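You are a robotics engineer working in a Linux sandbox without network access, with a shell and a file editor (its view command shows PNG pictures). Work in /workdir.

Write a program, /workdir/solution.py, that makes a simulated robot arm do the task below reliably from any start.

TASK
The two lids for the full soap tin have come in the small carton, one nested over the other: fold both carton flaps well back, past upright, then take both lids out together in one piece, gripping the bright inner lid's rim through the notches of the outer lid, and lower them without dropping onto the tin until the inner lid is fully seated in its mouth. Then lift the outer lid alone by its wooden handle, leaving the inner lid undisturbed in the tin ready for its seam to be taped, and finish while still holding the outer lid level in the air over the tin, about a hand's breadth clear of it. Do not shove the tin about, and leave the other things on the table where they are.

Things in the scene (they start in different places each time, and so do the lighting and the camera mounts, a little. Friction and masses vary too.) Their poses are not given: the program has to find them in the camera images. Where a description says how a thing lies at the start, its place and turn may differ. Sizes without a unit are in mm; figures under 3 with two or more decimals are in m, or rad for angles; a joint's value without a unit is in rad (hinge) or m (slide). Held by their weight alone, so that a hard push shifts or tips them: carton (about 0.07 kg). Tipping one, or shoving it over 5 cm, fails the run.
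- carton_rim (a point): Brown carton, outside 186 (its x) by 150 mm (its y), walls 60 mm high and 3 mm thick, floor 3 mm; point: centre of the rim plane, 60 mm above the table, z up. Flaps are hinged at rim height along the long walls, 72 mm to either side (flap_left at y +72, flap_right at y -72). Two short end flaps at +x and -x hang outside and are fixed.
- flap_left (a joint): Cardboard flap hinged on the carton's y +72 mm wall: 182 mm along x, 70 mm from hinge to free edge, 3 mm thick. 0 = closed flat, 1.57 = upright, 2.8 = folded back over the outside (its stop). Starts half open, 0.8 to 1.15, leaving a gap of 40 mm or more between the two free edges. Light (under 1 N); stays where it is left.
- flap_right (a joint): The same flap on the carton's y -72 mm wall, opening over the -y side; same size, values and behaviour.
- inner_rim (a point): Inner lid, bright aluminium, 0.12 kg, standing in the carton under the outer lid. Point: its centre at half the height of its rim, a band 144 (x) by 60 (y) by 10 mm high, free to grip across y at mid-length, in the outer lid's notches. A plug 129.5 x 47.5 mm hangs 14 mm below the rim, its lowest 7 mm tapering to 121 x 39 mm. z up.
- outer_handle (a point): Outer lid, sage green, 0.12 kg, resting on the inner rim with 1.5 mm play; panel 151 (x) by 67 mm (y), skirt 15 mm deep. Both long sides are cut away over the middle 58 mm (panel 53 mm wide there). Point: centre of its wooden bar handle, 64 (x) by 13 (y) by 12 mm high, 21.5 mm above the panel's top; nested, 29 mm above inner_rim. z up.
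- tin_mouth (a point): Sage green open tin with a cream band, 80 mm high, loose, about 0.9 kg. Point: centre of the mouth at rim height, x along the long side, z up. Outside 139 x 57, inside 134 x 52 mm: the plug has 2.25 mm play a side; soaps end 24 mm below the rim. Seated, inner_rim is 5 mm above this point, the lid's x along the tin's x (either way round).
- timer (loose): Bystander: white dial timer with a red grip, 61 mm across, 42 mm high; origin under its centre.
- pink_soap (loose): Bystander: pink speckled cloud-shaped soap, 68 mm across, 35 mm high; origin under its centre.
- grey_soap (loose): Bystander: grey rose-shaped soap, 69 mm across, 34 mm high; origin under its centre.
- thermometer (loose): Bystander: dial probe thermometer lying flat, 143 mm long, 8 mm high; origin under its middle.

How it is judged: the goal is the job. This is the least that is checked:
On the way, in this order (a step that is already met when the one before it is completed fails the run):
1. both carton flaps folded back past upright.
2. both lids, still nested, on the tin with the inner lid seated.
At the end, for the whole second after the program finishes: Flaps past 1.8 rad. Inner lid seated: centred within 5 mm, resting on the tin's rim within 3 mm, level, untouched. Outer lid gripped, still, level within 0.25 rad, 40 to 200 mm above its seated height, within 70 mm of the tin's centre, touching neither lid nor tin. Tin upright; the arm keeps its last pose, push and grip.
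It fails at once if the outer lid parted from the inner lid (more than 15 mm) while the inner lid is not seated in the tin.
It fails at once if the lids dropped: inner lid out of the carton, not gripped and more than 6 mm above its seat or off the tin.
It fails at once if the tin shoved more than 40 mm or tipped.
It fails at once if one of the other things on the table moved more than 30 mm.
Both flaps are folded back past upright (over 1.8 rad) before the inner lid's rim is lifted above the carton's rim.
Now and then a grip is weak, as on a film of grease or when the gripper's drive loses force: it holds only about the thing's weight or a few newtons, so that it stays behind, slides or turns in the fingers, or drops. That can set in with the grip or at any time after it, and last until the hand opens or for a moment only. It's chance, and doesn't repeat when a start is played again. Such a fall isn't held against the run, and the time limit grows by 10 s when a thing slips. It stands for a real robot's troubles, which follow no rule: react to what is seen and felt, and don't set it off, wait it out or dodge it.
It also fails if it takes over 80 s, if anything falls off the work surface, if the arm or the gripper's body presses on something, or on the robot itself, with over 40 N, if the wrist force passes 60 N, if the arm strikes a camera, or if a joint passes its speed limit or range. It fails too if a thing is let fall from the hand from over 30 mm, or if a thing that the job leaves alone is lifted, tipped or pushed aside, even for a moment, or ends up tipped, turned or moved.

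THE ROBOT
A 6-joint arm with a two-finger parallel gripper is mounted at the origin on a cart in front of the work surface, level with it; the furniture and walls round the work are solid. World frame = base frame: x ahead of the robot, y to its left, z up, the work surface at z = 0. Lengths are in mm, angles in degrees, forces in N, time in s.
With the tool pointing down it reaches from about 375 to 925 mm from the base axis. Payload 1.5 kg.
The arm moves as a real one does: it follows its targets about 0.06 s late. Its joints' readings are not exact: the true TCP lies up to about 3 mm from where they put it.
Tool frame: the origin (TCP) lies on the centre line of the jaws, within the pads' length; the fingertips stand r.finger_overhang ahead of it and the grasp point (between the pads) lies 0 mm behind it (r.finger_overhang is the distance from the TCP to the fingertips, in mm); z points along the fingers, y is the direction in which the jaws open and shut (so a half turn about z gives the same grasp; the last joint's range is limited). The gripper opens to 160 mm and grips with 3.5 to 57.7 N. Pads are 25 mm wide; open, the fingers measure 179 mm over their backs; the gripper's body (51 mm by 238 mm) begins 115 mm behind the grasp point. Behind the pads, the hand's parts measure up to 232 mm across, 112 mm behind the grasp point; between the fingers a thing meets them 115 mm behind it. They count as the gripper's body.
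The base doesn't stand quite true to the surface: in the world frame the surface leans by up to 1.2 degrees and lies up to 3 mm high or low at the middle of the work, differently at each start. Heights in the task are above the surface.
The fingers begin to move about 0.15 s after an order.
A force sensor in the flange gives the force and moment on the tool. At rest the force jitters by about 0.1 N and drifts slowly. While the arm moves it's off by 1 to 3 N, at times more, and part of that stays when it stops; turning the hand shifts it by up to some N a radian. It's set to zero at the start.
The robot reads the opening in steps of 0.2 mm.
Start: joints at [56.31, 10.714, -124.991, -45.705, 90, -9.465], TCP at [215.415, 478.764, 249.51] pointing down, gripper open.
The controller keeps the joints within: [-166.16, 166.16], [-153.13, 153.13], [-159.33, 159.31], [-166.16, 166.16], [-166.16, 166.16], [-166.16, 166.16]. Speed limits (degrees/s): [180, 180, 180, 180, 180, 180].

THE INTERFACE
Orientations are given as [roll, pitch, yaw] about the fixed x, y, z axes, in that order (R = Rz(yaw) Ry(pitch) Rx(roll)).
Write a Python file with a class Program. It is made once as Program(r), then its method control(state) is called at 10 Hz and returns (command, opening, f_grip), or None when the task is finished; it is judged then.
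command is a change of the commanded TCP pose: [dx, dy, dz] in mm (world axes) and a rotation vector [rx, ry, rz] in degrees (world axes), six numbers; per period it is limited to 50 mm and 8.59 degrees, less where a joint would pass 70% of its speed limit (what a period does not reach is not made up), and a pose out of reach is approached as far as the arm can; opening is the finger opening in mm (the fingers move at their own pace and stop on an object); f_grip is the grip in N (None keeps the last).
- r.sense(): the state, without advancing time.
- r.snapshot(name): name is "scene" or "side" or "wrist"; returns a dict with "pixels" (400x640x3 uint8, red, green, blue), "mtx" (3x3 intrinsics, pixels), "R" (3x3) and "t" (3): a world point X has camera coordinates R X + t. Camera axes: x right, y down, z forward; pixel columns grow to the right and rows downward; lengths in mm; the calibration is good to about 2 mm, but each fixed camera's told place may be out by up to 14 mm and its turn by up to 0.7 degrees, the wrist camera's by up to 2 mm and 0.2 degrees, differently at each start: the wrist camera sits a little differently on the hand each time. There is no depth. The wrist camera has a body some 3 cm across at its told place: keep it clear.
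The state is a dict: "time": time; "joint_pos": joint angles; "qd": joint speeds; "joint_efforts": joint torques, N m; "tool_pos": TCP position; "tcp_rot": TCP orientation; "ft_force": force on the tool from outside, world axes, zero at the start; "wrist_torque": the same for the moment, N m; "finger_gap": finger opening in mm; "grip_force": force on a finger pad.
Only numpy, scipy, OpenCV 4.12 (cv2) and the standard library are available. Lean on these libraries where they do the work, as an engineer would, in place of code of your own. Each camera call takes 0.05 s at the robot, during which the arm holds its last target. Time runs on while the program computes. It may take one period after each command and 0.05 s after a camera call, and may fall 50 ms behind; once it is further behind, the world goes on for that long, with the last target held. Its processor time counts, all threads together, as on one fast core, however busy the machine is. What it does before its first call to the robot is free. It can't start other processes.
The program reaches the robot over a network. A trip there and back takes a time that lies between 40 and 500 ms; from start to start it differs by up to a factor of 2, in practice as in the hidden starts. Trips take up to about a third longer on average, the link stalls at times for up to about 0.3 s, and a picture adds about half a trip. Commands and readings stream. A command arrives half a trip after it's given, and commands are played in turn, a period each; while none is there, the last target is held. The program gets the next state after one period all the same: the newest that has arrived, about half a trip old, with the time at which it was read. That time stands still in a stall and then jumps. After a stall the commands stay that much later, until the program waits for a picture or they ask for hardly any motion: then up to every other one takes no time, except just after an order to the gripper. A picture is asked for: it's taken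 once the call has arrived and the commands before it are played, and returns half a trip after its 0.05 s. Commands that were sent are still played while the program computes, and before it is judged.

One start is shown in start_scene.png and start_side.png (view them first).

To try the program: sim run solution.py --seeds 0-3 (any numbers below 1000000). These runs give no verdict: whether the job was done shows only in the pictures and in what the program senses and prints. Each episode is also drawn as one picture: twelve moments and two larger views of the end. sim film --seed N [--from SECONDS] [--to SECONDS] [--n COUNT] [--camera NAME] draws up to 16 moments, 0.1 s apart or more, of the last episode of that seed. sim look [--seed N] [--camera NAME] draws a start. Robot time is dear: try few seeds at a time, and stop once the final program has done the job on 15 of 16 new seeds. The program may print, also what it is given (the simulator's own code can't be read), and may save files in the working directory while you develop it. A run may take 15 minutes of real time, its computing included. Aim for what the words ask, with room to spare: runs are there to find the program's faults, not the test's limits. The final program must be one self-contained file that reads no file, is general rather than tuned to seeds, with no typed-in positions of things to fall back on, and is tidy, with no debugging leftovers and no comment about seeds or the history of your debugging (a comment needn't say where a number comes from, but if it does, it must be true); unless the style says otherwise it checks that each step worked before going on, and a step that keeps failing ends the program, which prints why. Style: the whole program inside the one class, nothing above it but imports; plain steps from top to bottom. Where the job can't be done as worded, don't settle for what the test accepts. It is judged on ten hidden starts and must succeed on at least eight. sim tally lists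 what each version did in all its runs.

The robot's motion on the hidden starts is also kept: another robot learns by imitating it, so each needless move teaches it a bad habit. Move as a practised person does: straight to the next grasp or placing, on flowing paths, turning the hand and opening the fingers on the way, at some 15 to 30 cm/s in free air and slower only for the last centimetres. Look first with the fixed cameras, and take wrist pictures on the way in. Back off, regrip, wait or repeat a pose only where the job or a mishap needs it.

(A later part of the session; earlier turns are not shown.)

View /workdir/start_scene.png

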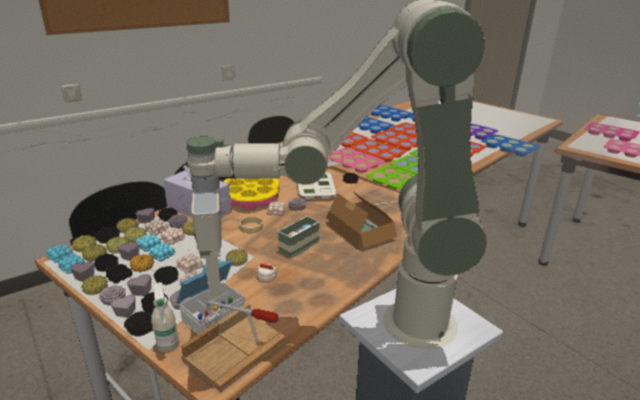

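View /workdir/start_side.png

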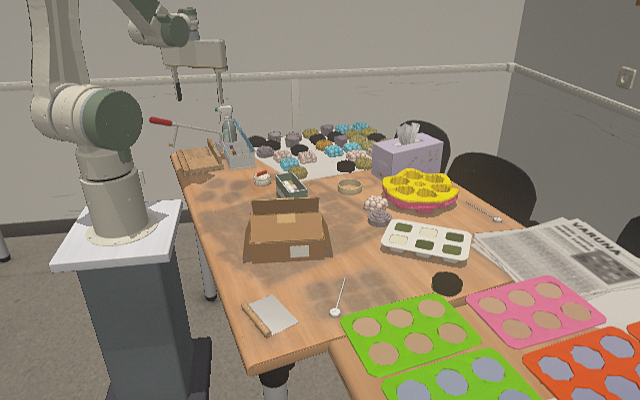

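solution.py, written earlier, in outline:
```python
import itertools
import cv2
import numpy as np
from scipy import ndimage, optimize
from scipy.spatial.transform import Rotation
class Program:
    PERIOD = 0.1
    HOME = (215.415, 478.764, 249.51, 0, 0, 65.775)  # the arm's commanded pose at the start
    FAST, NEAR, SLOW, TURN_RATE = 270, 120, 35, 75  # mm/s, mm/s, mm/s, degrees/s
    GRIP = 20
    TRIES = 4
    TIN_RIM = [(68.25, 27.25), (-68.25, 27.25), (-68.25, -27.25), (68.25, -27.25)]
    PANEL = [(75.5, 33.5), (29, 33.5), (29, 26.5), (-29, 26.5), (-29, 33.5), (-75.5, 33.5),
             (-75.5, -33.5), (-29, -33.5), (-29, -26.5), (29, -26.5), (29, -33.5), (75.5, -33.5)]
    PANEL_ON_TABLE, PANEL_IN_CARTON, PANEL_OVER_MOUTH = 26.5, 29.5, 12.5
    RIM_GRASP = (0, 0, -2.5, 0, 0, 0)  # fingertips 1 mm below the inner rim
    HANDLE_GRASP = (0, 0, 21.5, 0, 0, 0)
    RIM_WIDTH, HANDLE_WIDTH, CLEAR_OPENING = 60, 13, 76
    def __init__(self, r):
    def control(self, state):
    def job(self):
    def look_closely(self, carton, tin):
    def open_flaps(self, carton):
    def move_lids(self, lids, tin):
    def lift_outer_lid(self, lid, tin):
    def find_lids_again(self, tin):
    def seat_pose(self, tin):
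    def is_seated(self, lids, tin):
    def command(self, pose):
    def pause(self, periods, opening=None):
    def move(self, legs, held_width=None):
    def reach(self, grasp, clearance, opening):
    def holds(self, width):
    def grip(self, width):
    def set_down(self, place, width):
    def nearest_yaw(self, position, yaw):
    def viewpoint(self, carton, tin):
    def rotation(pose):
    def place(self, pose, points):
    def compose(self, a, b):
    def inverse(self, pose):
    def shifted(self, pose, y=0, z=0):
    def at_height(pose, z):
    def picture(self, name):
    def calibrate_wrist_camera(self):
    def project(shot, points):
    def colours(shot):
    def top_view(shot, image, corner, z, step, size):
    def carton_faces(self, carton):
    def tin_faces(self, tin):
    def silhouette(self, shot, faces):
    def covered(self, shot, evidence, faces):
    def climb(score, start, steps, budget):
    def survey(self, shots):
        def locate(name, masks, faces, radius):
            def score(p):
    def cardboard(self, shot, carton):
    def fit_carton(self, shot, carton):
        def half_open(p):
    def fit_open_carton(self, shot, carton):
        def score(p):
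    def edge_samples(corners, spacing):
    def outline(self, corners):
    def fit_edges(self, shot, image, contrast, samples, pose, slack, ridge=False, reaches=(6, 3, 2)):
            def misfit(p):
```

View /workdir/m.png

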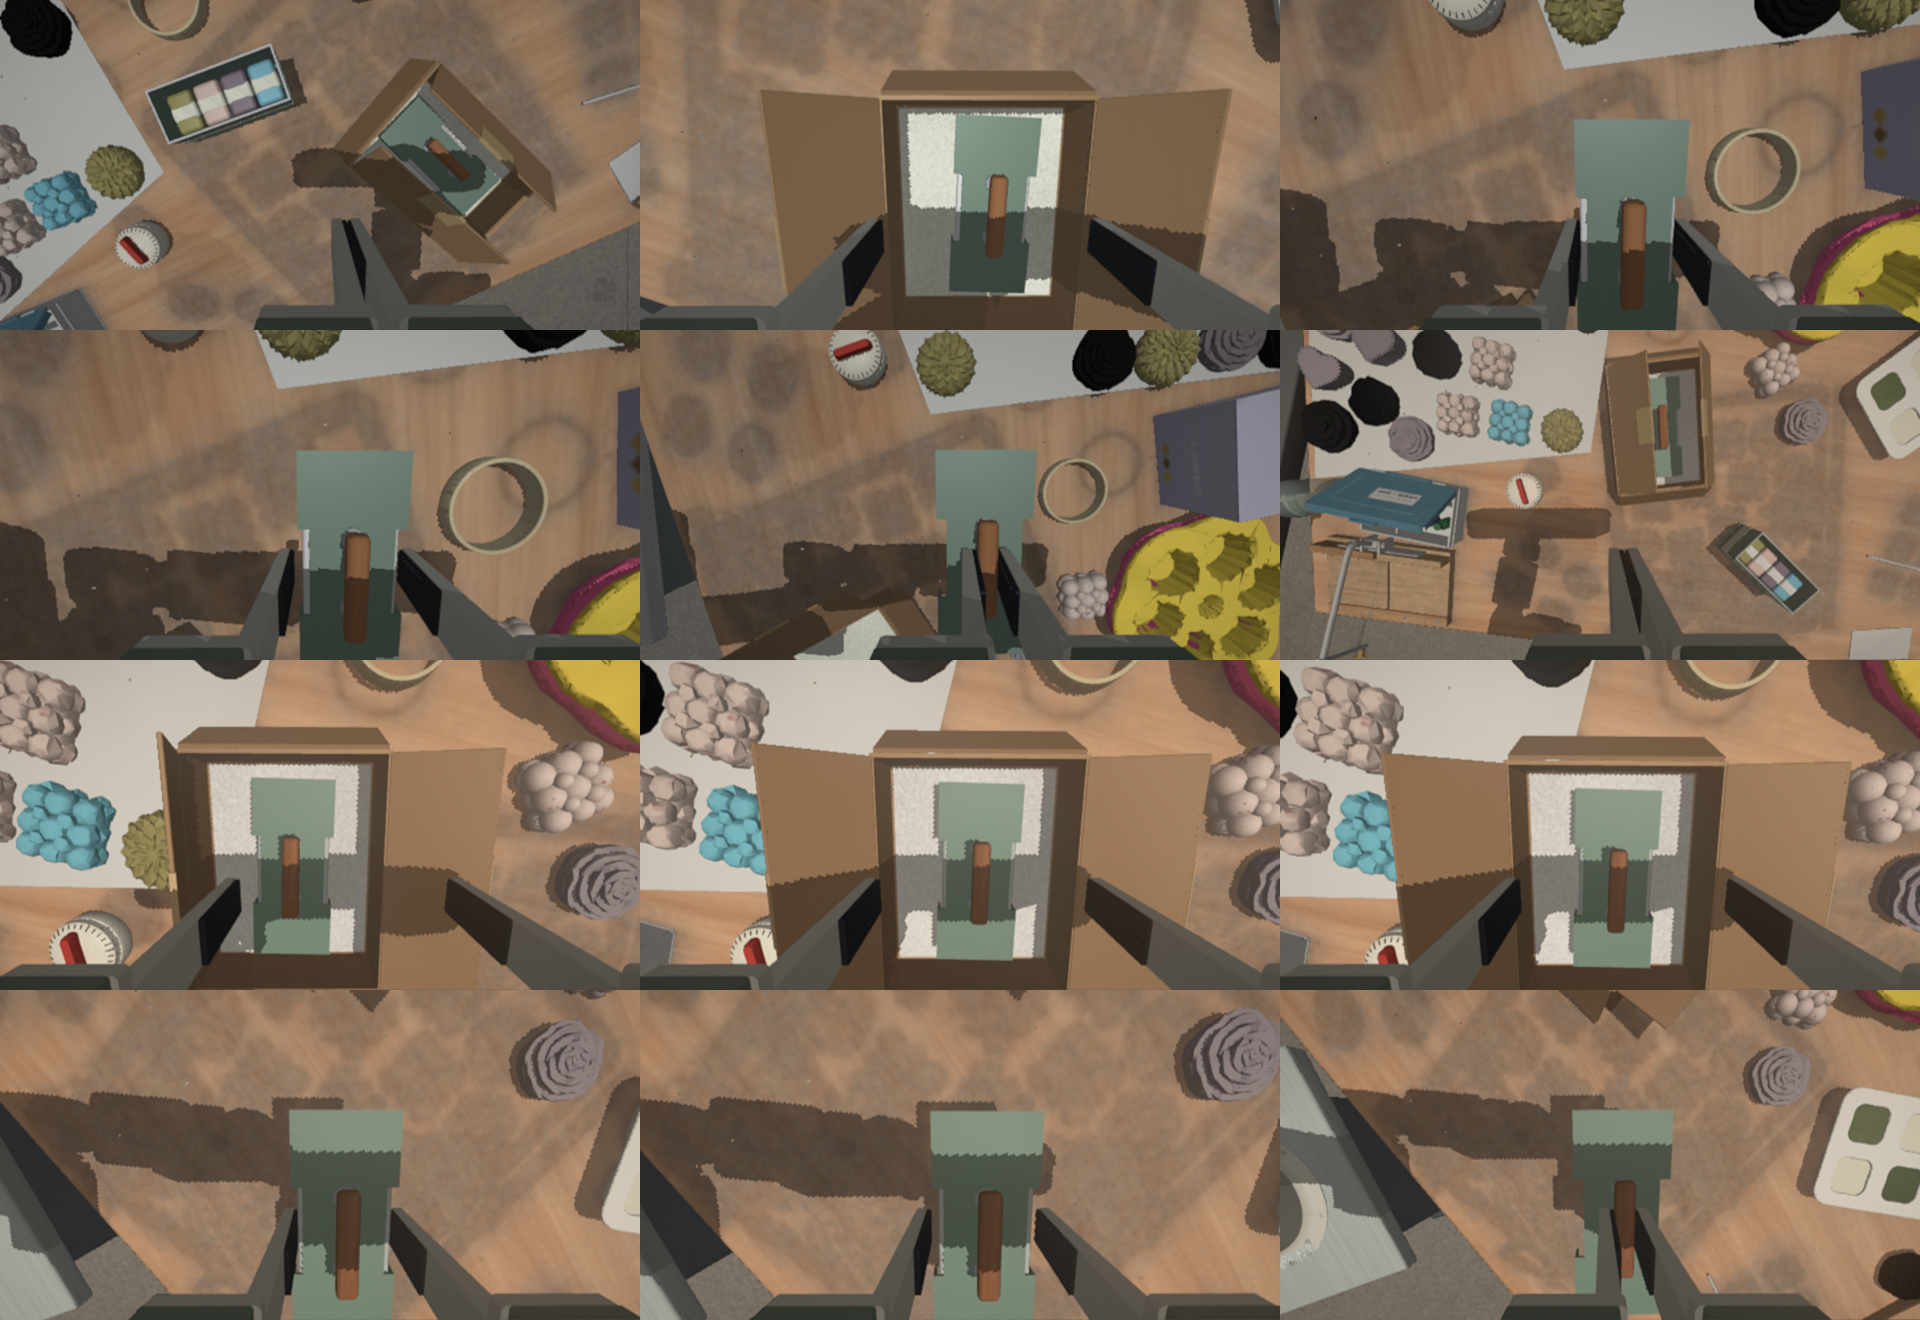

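```bash
cd /workdir; cat > t4.py <<'E'
import pickle,glob,cv2,numpy as np
from solution import *
np.set_printoptions(precision=2,suppress=True,linewidth=200)
P=Program(None)
J=[]
near=[(468,-127),(592,96),(480,-262),(450,-2),(519,139),(503,-156),(558,112),(444,-234)]
for f,n in zip(sorted(glob.glob('d/p*')),near):
    d=pickle.load(open(f,'rb')); J.append(({k:np.array(v) for k,v in d['w1'].items()},n))
for k,n in((57577,(592,96)),(58582,(468,-127))): J.append((pickle.load(open(f'd/r{k}.pk','rb'))[1][3][1],n))
for s,n in J:
    T,q=P.fit_tin(s,np.array(n,float)); blue=s['pixels'][...,2].astype(np.float32)
    sm=P.outline(P.TIN_RIM); e=P.project(s,P.place(T,sm)); al=e[:,1]-e[:,0]; sc=np.linalg.norm(al,axis=1).mean(); nm=al[:,::-1]*(-1,1)/np.linalg.norm(al,axis=1,keepdims=True)
    off=np.arange(-5,5.01,.05); scan=e[:,:1]+off[:,None]*nm[:,None]
    pr=ndimage.map_coordinates(blue,[scan[...,1],scan[...,0]],order=1)
    r=-ndimage.gaussian_filter1d(pr,14,order=2)[:,70:-70]; o=off[70:-70][r.argmax(1)]
    end=abs(sm[:,0,0])>68
    print(T,'%.2f px/mm'%sc,'ends %.2f sides %.2f'%(np.median(o[end])/sc,np.median(o[~end])/sc),np.median(pr,0)[::10].round())
for dl in (0,.3,.6,.9):
    P.TIN_RIM=[(np.sign(x)*(68.25+dl),np.sign(y)*(27.25+dl)) for x,y in P.TIN_RIM]
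    print(dl,[P.fit_tin(J[i][0],np.array(J[i][1],float))[0][:3] for i in (1,8,0,9)])
E
python3 t4.py
```

```text
[ 468.01 -127.11   83.91    0.17   -0.12   70.1 ] 0.79 px/mm ends -0.00 sides 0.06 [ 60.  58.  57.  57.  57.  60.  67.  81. 100. 117. 125. 121. 112. 102.  93.  90.  89.  89.  90.  90.  90.]
[592.36  96.32  86.47  -0.2    0.    97.3 ] 0.89 px/mm ends -0.00 sides 0.06 [ 42.  42.  41.  40.  41.  47.  64.  88. 115. 139. 148. 143. 124. 102.  86.  79.  76.  76.  77.  78.  78.]
[ 480.8  -262.62   75.81   -0.59   -0.96   35.74] 0.77 px/mm ends -0.07 sides -0.00 [ 45.  44.  44.  43.  44.  50.  64.  87. 114. 136. 145. 137. 119. 100.  87.  85.  88.  93.  95.  95.  97.]
[450.05  -2.43  80.49   0.25  -0.38  41.12] 0.78 px/mm ends -0.16 sides 0.06 [ 58.  57.  57.  53.  52.  52.  57.  75. 105. 129. 143. 139. 120.  95.  74.  60.  58.  58.  58.  58.  58.]
[519.52 139.32  81.93   0.77   0.13   6.96] 0.84 px/mm ends -0.09 sides 0.12 [ 37.  37.  36.  36.  35.  44.  63.  91. 119. 145. 160. 153. 137. 120. 106.  98.  95.  96.  98.  98.  99.]
[ 503.55 -156.32   77.79   -0.04   -0.55   45.72] 0.79 px/mm ends -0.03 sides -0.00 [ 34.  33.  32.  31.  32.  42.  64.  96. 130. 156. 168. 158. 132. 112. 101.  94.  92.  96. 101. 103. 103.]
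[558.3  111.94  85.96  -0.17   0.04 126.48] 0.86 px/mm ends -0.03 sides 0.06 [ 34.  33.  32.  31.  31.  35.  51.  76. 103. 125. 136. 133. 122. 106.  92.  83.  81.  81.  82.  82.  82.]
[ 444.22 -233.89   77.89   -0.08   -0.37  124.45] 0.80 px/mm ends -0.06 sides -0.00 [ 34.  33.  33.  32.  32.  39.  55.  83. 115. 138. 148. 140. 120. 100.  87.  83.  85.  87.  89.  91.  91.]
[593.18  97.13  86.32  -0.24   0.05  97.26] 0.98 px/mm ends -0.00 sides 0.05 [ 45.  45.  44.  43.  44.  52.  71.  97. 124. 148. 158. 153. 132. 110.  93.  83.  79.  79.  80.  82.  82.]
[ 468.63 -127.31   83.89    0.24    0.16   70.14] 0.61 px/mm ends -0.00 sides -0.00 [ 51.  51.  51.  50.  50.  52.  59.  73.  93. 110. 119. 115. 103.  96.  90.  88.  87.  88.  88.  89.  89.]
0 [array([592.36,  96.32,  86.47]), array([593.18,  97.13,  86.32]), array([ 468.01, -127.11,   83.91]), array([ 468.63, -127.31,   83.89])]
0.3 [array([592.69,  96.77,  84.02]), array([593.58,  97.67,  84.  ]), array([ 467.41, -128.16,   80.99]), array([ 468.23, -130.02,   80.04])]
0.6 [array([593.06,  97.19,  81.43]), array([594.03,  98.23,  81.52]), array([ 466.81, -129.29,   77.8 ]), array([ 467.77, -132.86,   76.16])]
0.9 [array([593.4 ,  97.66,  78.96]), array([594.44,  98.74,  79.22]), array([ 466.13, -130.6 ,   74.19]), array([ 467.35, -135.66,   72.27])]
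```

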